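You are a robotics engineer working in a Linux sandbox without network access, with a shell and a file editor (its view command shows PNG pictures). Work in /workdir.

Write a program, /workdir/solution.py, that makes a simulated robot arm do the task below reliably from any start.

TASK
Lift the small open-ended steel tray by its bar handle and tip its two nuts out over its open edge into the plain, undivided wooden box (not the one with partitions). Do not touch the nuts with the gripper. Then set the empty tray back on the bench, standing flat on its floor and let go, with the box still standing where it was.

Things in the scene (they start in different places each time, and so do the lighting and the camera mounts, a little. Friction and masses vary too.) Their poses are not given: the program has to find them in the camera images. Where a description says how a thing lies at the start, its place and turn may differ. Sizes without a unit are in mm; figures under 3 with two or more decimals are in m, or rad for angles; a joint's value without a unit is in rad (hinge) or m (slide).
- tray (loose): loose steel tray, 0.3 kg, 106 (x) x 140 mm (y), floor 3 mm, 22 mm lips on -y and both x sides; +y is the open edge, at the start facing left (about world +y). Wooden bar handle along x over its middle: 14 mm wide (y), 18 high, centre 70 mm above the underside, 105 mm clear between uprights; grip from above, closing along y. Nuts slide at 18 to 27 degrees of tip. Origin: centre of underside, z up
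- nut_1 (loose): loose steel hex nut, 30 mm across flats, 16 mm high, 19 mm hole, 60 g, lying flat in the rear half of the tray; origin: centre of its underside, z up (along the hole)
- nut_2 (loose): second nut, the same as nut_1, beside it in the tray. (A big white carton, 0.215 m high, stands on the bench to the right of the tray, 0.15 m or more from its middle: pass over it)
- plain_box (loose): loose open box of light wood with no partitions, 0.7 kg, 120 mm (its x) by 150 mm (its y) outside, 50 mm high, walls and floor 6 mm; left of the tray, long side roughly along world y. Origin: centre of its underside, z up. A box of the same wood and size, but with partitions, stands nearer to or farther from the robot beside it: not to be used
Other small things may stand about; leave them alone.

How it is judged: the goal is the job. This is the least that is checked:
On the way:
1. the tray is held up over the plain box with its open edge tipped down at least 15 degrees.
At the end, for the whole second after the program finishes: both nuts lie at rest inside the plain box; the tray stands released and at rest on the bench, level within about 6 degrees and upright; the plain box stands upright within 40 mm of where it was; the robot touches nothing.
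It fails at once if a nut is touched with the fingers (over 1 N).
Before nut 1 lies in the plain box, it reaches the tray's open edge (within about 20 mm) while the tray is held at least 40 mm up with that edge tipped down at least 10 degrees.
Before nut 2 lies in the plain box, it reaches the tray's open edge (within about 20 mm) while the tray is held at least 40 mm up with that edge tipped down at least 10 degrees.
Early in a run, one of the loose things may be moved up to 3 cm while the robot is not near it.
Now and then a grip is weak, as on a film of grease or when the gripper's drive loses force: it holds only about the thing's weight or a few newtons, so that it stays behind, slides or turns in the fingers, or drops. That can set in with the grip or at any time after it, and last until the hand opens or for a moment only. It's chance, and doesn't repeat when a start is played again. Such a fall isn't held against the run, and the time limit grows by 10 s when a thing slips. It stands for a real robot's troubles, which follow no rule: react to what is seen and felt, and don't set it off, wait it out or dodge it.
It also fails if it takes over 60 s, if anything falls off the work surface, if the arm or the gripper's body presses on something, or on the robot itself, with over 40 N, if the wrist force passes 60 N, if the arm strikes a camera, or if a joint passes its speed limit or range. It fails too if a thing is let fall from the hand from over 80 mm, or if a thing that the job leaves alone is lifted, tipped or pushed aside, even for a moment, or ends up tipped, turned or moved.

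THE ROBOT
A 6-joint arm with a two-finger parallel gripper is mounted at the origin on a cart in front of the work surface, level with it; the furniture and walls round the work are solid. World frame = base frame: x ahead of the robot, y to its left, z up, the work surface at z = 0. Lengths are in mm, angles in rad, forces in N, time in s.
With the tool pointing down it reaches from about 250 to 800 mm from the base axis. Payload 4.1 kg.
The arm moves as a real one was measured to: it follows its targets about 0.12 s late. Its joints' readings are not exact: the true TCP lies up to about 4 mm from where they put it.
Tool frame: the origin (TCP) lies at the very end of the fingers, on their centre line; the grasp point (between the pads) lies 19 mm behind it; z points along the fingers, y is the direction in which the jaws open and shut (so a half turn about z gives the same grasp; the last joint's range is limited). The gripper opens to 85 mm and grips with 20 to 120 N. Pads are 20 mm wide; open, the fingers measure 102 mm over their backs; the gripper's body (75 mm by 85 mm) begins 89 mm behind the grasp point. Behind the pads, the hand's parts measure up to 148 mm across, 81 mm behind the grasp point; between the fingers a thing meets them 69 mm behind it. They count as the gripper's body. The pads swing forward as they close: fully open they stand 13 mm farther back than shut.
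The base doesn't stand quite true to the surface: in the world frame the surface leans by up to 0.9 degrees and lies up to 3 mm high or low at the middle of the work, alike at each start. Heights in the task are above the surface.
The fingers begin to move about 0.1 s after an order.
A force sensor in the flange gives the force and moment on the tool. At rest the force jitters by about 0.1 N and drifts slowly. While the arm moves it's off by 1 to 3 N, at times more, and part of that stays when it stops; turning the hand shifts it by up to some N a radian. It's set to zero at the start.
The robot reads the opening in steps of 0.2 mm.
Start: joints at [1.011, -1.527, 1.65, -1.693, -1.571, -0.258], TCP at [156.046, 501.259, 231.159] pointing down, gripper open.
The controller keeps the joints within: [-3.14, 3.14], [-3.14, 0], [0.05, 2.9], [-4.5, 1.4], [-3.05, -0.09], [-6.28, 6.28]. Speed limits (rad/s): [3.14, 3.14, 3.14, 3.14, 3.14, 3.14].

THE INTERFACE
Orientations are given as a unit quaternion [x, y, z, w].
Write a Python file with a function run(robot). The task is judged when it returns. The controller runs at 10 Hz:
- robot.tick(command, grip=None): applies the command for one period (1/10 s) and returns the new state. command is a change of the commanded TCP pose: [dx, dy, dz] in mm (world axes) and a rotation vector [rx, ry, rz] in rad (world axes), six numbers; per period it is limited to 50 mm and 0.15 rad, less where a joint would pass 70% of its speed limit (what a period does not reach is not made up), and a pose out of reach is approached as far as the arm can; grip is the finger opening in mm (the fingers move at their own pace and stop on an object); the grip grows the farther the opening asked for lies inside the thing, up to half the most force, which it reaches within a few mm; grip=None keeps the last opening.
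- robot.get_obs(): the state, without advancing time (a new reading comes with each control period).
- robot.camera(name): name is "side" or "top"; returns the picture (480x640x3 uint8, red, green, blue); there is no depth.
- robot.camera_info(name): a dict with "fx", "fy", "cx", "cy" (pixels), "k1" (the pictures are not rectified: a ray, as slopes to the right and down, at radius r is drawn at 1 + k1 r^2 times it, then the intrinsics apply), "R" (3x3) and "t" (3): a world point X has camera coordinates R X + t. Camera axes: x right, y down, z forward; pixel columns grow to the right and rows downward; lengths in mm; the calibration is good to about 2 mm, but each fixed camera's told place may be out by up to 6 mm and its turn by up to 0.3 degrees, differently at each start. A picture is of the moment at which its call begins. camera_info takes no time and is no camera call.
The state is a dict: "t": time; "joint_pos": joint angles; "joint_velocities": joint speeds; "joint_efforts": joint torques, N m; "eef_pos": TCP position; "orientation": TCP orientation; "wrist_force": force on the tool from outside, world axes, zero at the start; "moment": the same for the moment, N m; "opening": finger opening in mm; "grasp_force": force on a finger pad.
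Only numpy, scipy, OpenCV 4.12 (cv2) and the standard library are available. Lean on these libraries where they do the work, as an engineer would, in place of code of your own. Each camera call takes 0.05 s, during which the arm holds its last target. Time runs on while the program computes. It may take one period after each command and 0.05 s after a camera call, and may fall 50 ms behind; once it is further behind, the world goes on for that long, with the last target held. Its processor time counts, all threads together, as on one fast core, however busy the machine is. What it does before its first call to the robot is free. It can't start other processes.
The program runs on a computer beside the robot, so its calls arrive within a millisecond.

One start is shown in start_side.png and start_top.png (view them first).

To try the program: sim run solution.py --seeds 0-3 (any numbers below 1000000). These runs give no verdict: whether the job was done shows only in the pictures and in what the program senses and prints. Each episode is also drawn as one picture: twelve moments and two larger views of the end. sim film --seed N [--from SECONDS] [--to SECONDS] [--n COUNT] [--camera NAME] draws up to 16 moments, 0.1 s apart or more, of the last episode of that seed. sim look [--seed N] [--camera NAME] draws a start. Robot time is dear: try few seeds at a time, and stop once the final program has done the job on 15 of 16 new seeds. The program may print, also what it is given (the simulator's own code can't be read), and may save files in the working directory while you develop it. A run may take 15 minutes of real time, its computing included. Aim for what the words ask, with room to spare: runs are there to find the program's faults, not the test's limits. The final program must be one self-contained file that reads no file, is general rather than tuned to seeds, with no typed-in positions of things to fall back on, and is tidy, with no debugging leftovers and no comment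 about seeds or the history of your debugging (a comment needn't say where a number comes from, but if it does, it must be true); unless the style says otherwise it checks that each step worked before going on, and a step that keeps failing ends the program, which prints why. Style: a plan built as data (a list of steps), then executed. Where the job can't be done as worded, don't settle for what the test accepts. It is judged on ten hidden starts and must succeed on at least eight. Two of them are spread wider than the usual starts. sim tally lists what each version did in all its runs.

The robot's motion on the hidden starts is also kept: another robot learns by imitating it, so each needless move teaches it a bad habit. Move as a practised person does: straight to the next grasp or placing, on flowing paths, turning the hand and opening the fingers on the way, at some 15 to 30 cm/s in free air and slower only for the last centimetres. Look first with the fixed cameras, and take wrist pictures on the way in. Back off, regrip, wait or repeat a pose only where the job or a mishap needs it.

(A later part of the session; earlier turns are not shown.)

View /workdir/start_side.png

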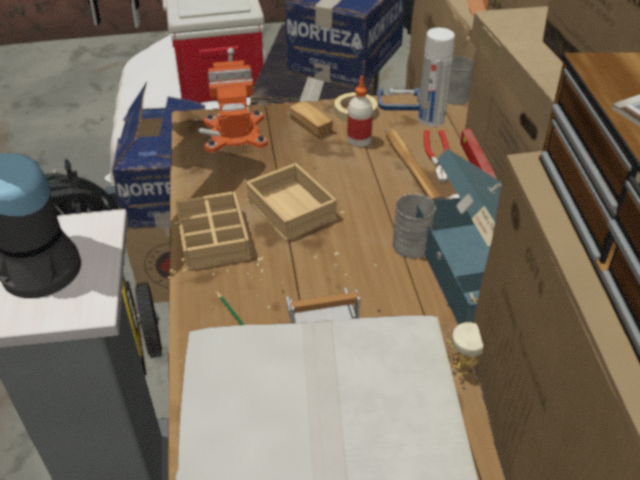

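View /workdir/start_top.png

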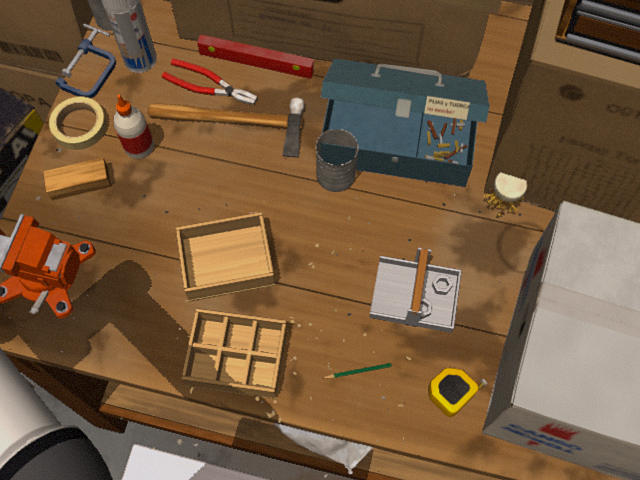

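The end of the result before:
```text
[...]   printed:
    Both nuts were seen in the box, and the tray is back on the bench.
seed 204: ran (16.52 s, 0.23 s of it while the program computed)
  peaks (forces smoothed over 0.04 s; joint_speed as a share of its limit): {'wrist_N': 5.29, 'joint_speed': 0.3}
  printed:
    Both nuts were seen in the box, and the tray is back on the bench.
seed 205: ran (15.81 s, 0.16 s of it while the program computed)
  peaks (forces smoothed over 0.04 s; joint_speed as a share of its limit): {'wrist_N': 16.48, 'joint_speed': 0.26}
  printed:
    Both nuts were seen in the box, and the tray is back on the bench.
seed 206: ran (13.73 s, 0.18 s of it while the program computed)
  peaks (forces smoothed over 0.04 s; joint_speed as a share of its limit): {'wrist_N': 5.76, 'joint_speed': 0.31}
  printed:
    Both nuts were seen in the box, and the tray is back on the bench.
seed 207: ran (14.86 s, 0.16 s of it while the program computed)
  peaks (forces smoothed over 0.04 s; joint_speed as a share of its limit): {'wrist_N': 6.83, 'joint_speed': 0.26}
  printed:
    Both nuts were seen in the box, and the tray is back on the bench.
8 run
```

```bash
cd /workdir; sim run solution.py --seeds 208-215 | grep -v drawn; python3 - <<'E'
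import cv2,numpy as np,glob
for n,s0 in (('o',200),('o2',208)):
  a=[cv2.imread(glob.glob('/workdir/pics/film_*_%d.png'%s)[0])[675:,:] for s in range(s0,s0+8)]
  cv2.imwrite(n+'.png',cv2.resize(np.vstack([np.hstack(a[k:k+2]) for k in (0,2,4,6)]),None,fx=.83,fy=.83,interpolation=cv2.INTER_AREA))
E
sim tally | tail -8
```

View /workdir/o.png

View /workdir/o2.png

```text
seed 208: ran (16.92 s, 0.23 s of it while the program computed)
  peaks (forces smoothed over 0.04 s; joint_speed as a share of its limit): {'wrist_N': 6.07, 'joint_speed': 0.24}
  printed:
    Both nuts were seen in the box, and the tray is back on the bench.
seed 209: ran (14.67 s, 0.17 s of it while the program computed)
  peaks (forces smoothed over 0.04 s; joint_speed as a share of its limit): {'wrist_N': 5.82, 'joint_speed': 0.27}
  printed:
    Both nuts were seen in the box, and the tray is back on the bench.
seed 210: ran (16.55 s, 0.15 s of it while the program computed)
  peaks (forces smoothed over 0.04 s; joint_speed as a share of its limit): {'wrist_N': 14.75, 'joint_speed': 0.27}
  printed:
    Both nuts were seen in the box, and the tray is back on the bench.
seed 211: ran (15.87 s, 0.17 s of it while the program computed)
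  peaks (forces smoothed over 0.04 s; joint_speed as a share of its limit): {'wrist_N': 6.43, 'joint_speed': 0.41}
  printed:
    Both nuts were seen in the box, and the tray is back on the bench.
seed 212: ran (14.61 s, 0.21 s of it while the program computed)
  peaks (forces smoothed over 0.04 s; joint_speed as a share of its limit): {'wrist_N': 15.9, 'joint_speed': 0.27}
  printed:
    Both nuts were seen in the box, and the tray is back on the bench.
seed 213: ran (14.34 s, 0.24 s of it while the program computed)
  peaks (forces smoothed over 0.04 s; joint_speed as a share of its limit): {'wrist_N': 9.5, 'joint_speed': 0.26}
  printed:
    Both nuts were seen in the box, and the tray is back on the bench.
seed 214: ran (14.23 s, 0.23 s of it while the program computed)
  peaks (forces smoothed over 0.04 s; joint_speed as a share of its limit): {'wrist_N': 10.85, 'joint_speed': 0.41}
  printed:
    Both nuts were seen in the box, and the tray is back on the bench.
seed 215: ran (14.49 s, 0.19 s of it while the program computed)
  peaks (forces smoothed over 0.04 s; joint_speed as a share of its limit): {'wrist_N': 5.44, 'joint_speed': 0.26}
  printed:
    Both nuts were seen in the box, and the tray is back on the bench.
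8 run
version 10, dev.py: 1 runs, on seeds 26; peak wrist force 6 N, highest fall 43 mm, largest shift of a thing to be left alone 0 mm
version 11, dev.py: 1 runs, on seeds 27; peak wrist force 10 N, highest fall 32 mm, largest shift of a thing to be left alone 0 mm
version 12, dev.py: 1 runs, on seeds 28; peak wrist force 10 N, highest fall 28 mm, largest shift of a thing to be left alone 2 mm
version 13, dev.py: 1 runs, on seeds 29; peak wrist force 28 N, highest fall 1 mm, largest shift of a thing to be left alone 0 mm
version 14, solution.py: 8 runs, on seeds 100-107; peak wrist force 34 N, highest fall 36 mm, largest shift of a thing to be left alone 1 mm
version 15, dev.py: 1 runs, on seeds 106; peak wrist force 11 N, highest fall 36 mm, largest shift of a thing to be left alone 0 mm
version 16, dev.py: 1 runs, on seeds 29; peak wrist force 6 N, highest fall 36 mm, largest shift of a thing to be left alone 0 mm
version 17, solution.py as it stands: 16 runs, on seeds 200-215; peak wrist force 16 N, highest fall 41 mm, largest shift of a thing to be left alone 1 mm
```

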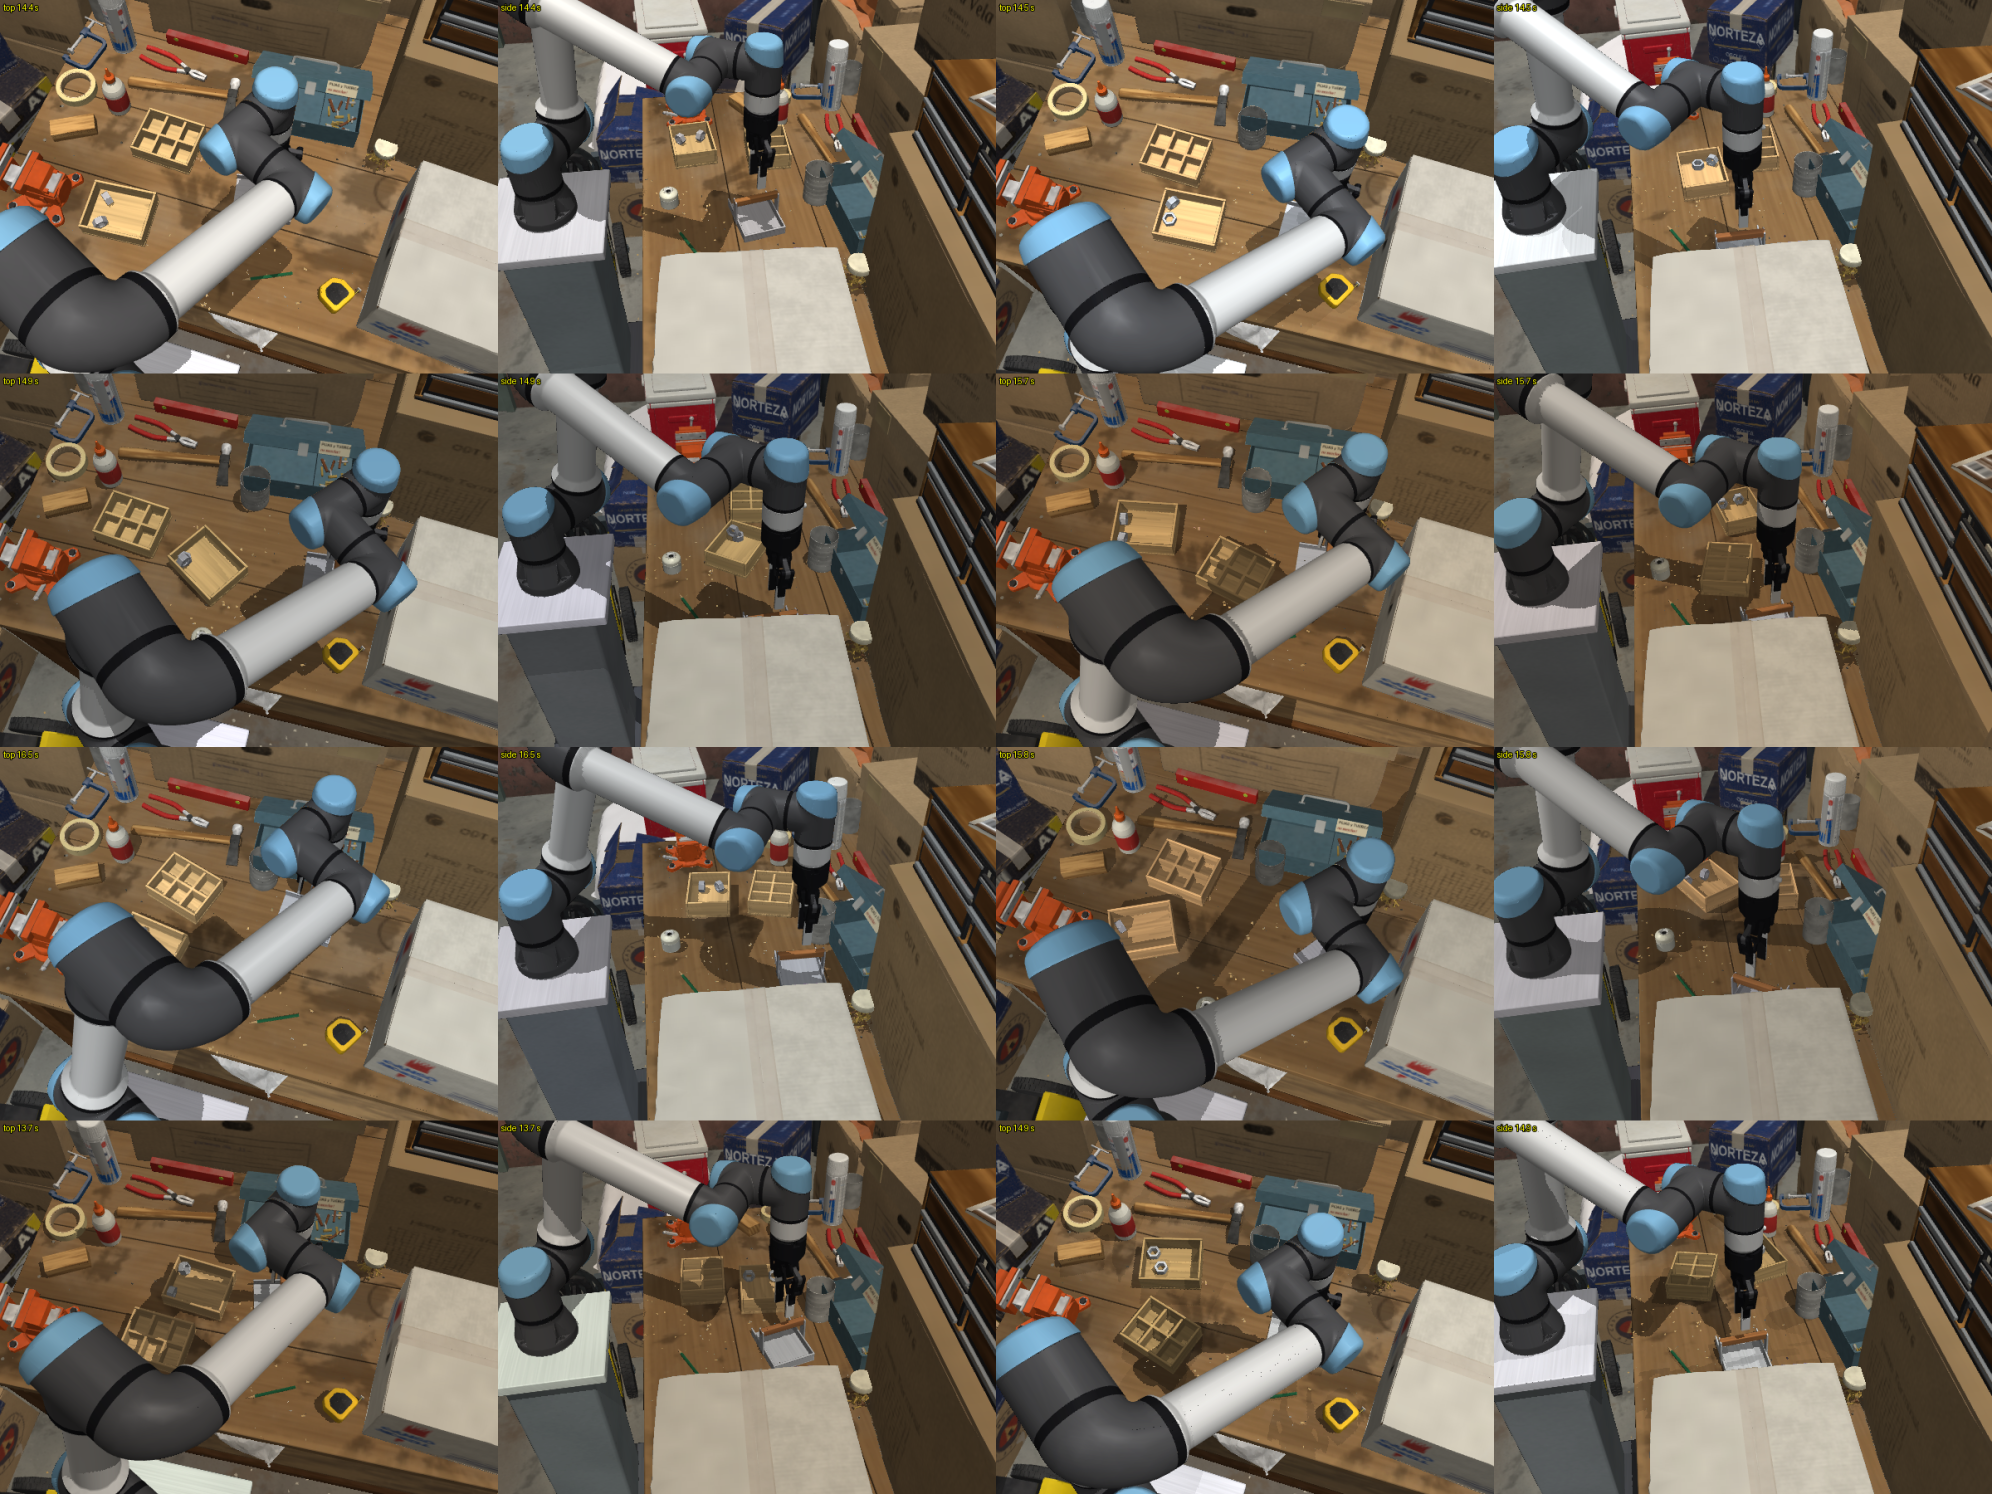

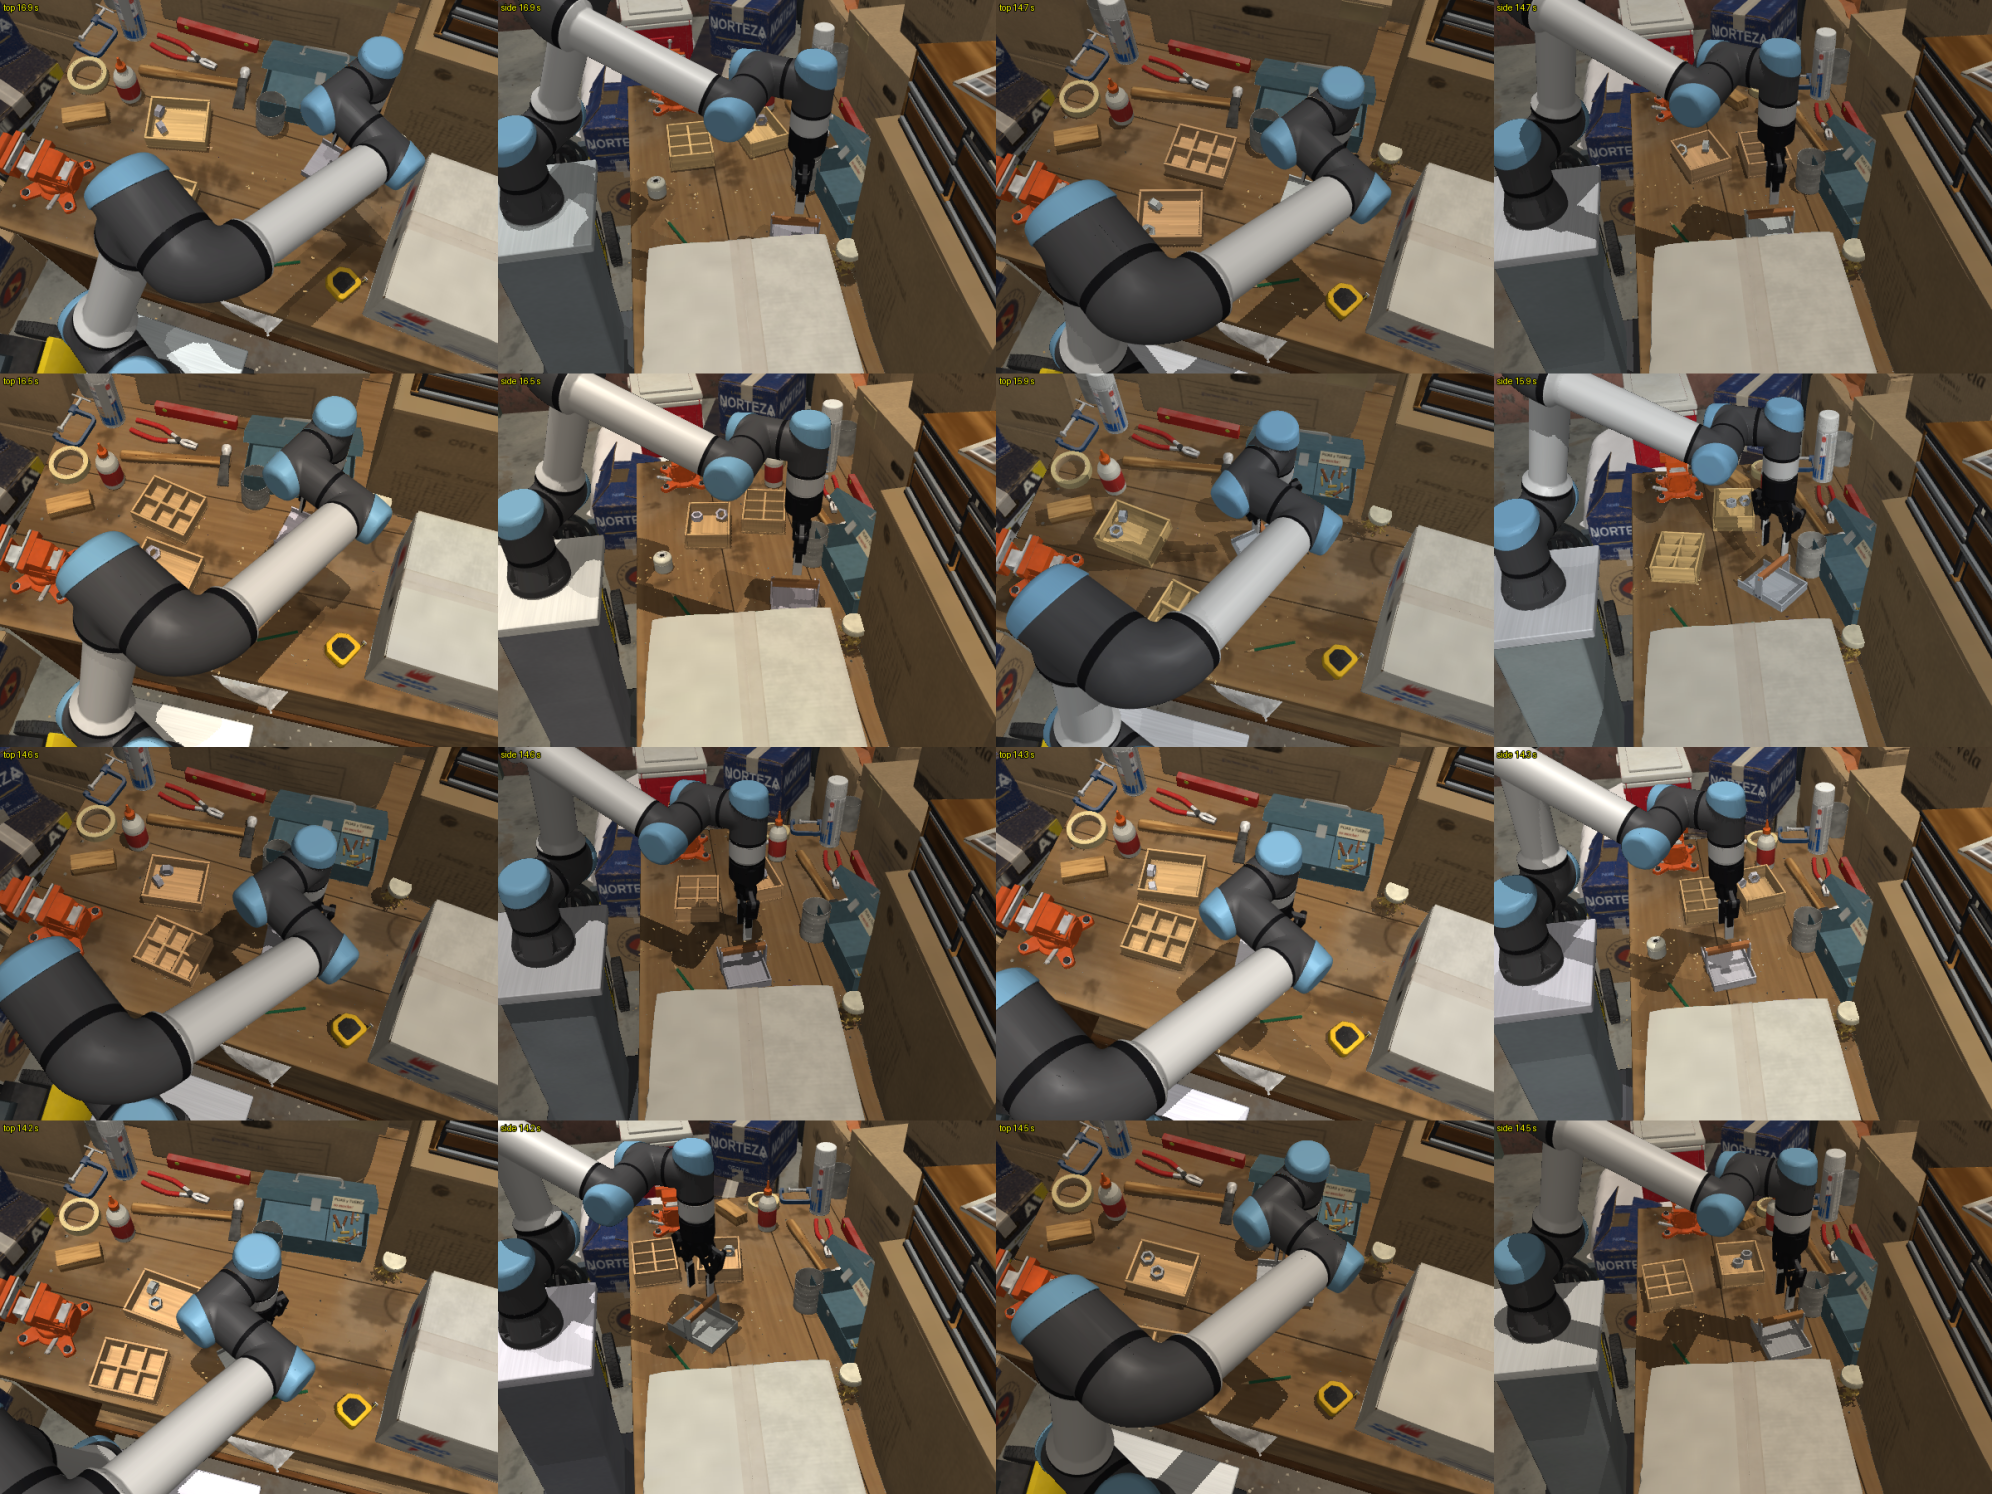

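```bash
cd /workdir; sim tally | head -9; sim film --seed 205 --from 9.8 --to 11.3 --n 4 --camera top; sim film --seed 202 --from 7.6 --to 10.6 --n 4 --camera side; python3 - <<'E'
import cv2,numpy as np,glob
a=cv2.imread(glob.glob('/workdir/pics/film_*_202.png')[0])[675:];b=cv2.imread(glob.glob('/workdir/pics/film_*_205.png')[0])[675:]
z=lambda im,u,v:cv2.resize(im[v-60:v+60,u-70:u+70],None,fx=3.4,fy=3.4,interpolation=cv2.INTER_CUBIC)
top=np.hstack([z(a,245,230),z(a,885,205),z(b,175,220),z(b,855,165)])
p=cv2.imread(sorted(glob.glob('/workdir/pics/part_*_205.png'))[-1]);p=cv2.resize(p,(top.shape[1],p.shape[0]*top.shape[1]//p.shape[1]))
cv2.imwrite('o.png',np.vstack([top,p]))
E
grep -n "print\|seed" solution.py; wc -l solution.py
```

View /workdir/o.png

```text
versions 1-5: 26 runs
version 6, dev.py: 6 runs, on seeds 20-25; peak wrist force 14 N, highest fall 37 mm, largest shift of a thing to be left alone 1 mm
version 7, dev.py: 1 runs, on seeds 22; peak wrist force 8 N, highest fall 52 mm, largest shift of a thing to be left alone 0 mm
version 8, dev.py: 1 runs, on seeds 23; peak wrist force 24 N, highest fall 26 mm, largest shift of a thing to be left alone 1 mm
version 9, dev.py: 1 runs, on seeds 24; peak wrist force 11 N, highest fall 28 mm, largest shift of a thing to be left alone 0 mm
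version 10, dev.py: 1 runs, on seeds 26; peak wrist force 6 N, highest fall 43 mm, largest shift of a thing to be left alone 0 mm
version 11, dev.py: 1 runs, on seeds 27; peak wrist force 10 N, highest fall 32 mm, largest shift of a thing to be left alone 0 mm
version 12, dev.py: 1 runs, on seeds 28; peak wrist force 10 N, highest fall 28 mm, largest shift of a thing to be left alone 2 mm
version 13, dev.py: 1 runs, on seeds 29; peak wrist force 28 N, highest fall 1 mm, largest shift of a thing to be left alone 0 mm
picture: /workdir/pics/part_6_205.png
picture: /workdir/pics/part_7_202.png
784:        print("Both nuts were seen in the box, and the tray is back on the bench.")
787:        print(f"The tray is back, but only {job.nuts_seen} of 2 nuts showed in the box: {reason}.")
866:            print(f"{job.arm.obs['t']:.1f} s, {name}: {fault}")
869:                print(f"Giving up: the step '{name}' keeps failing.")
871 solution.py
```

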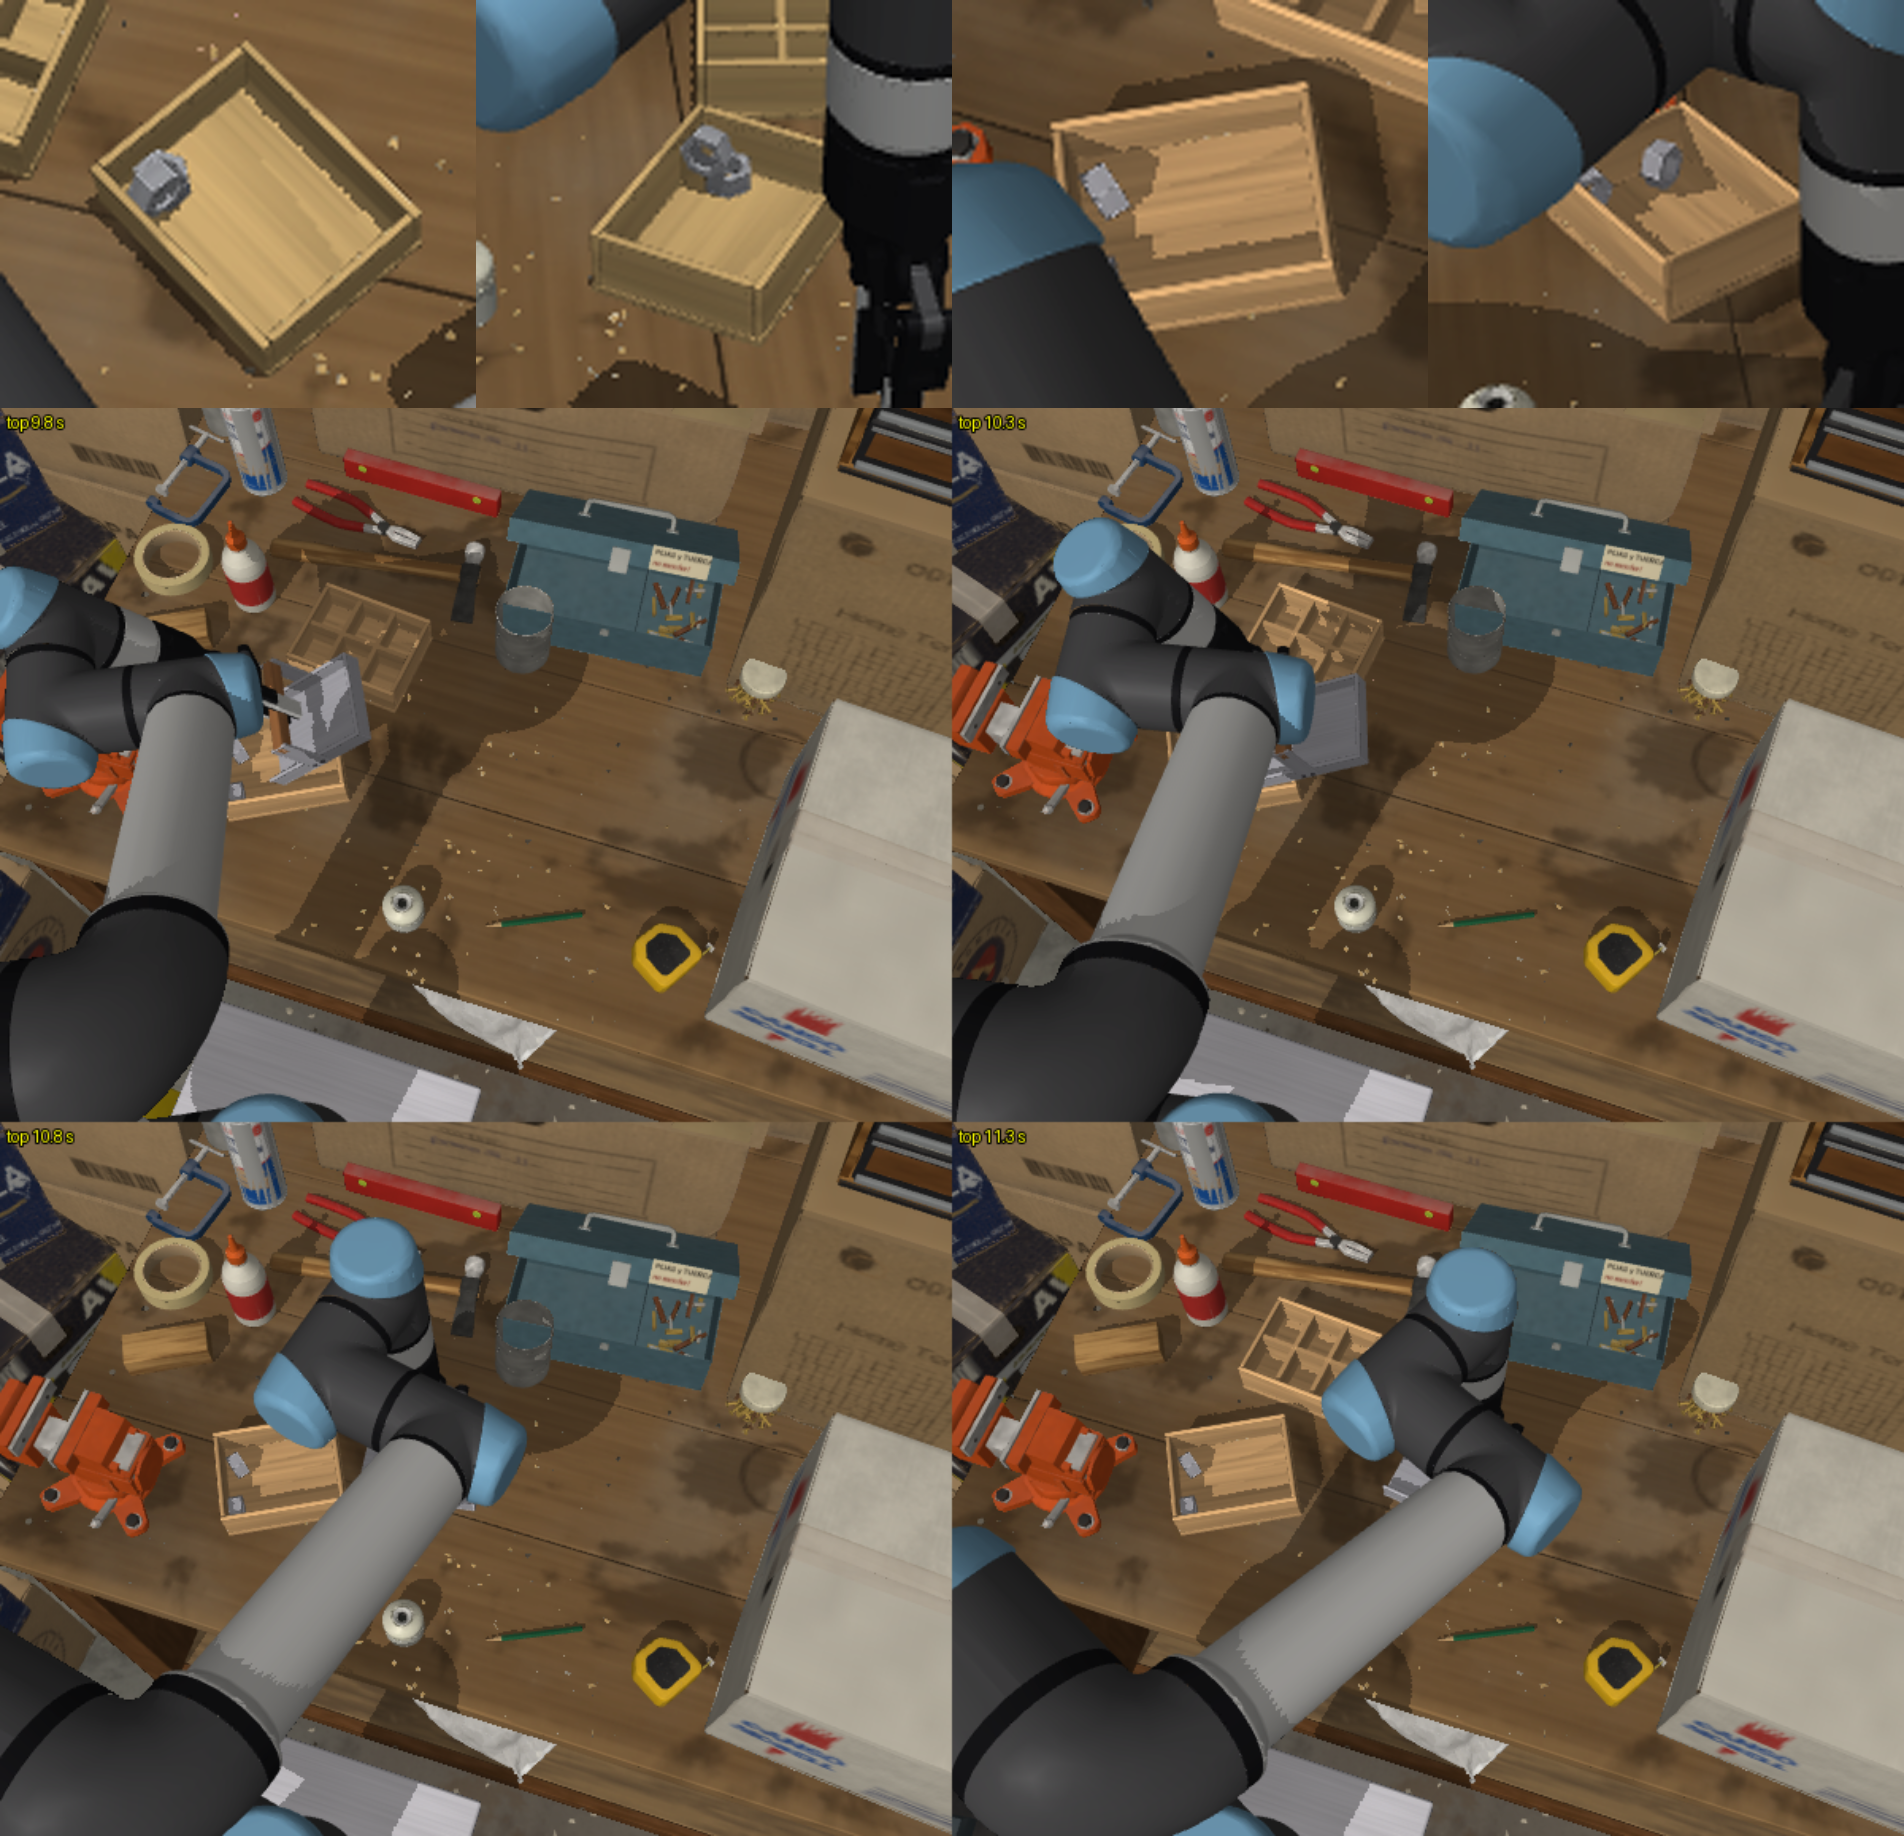

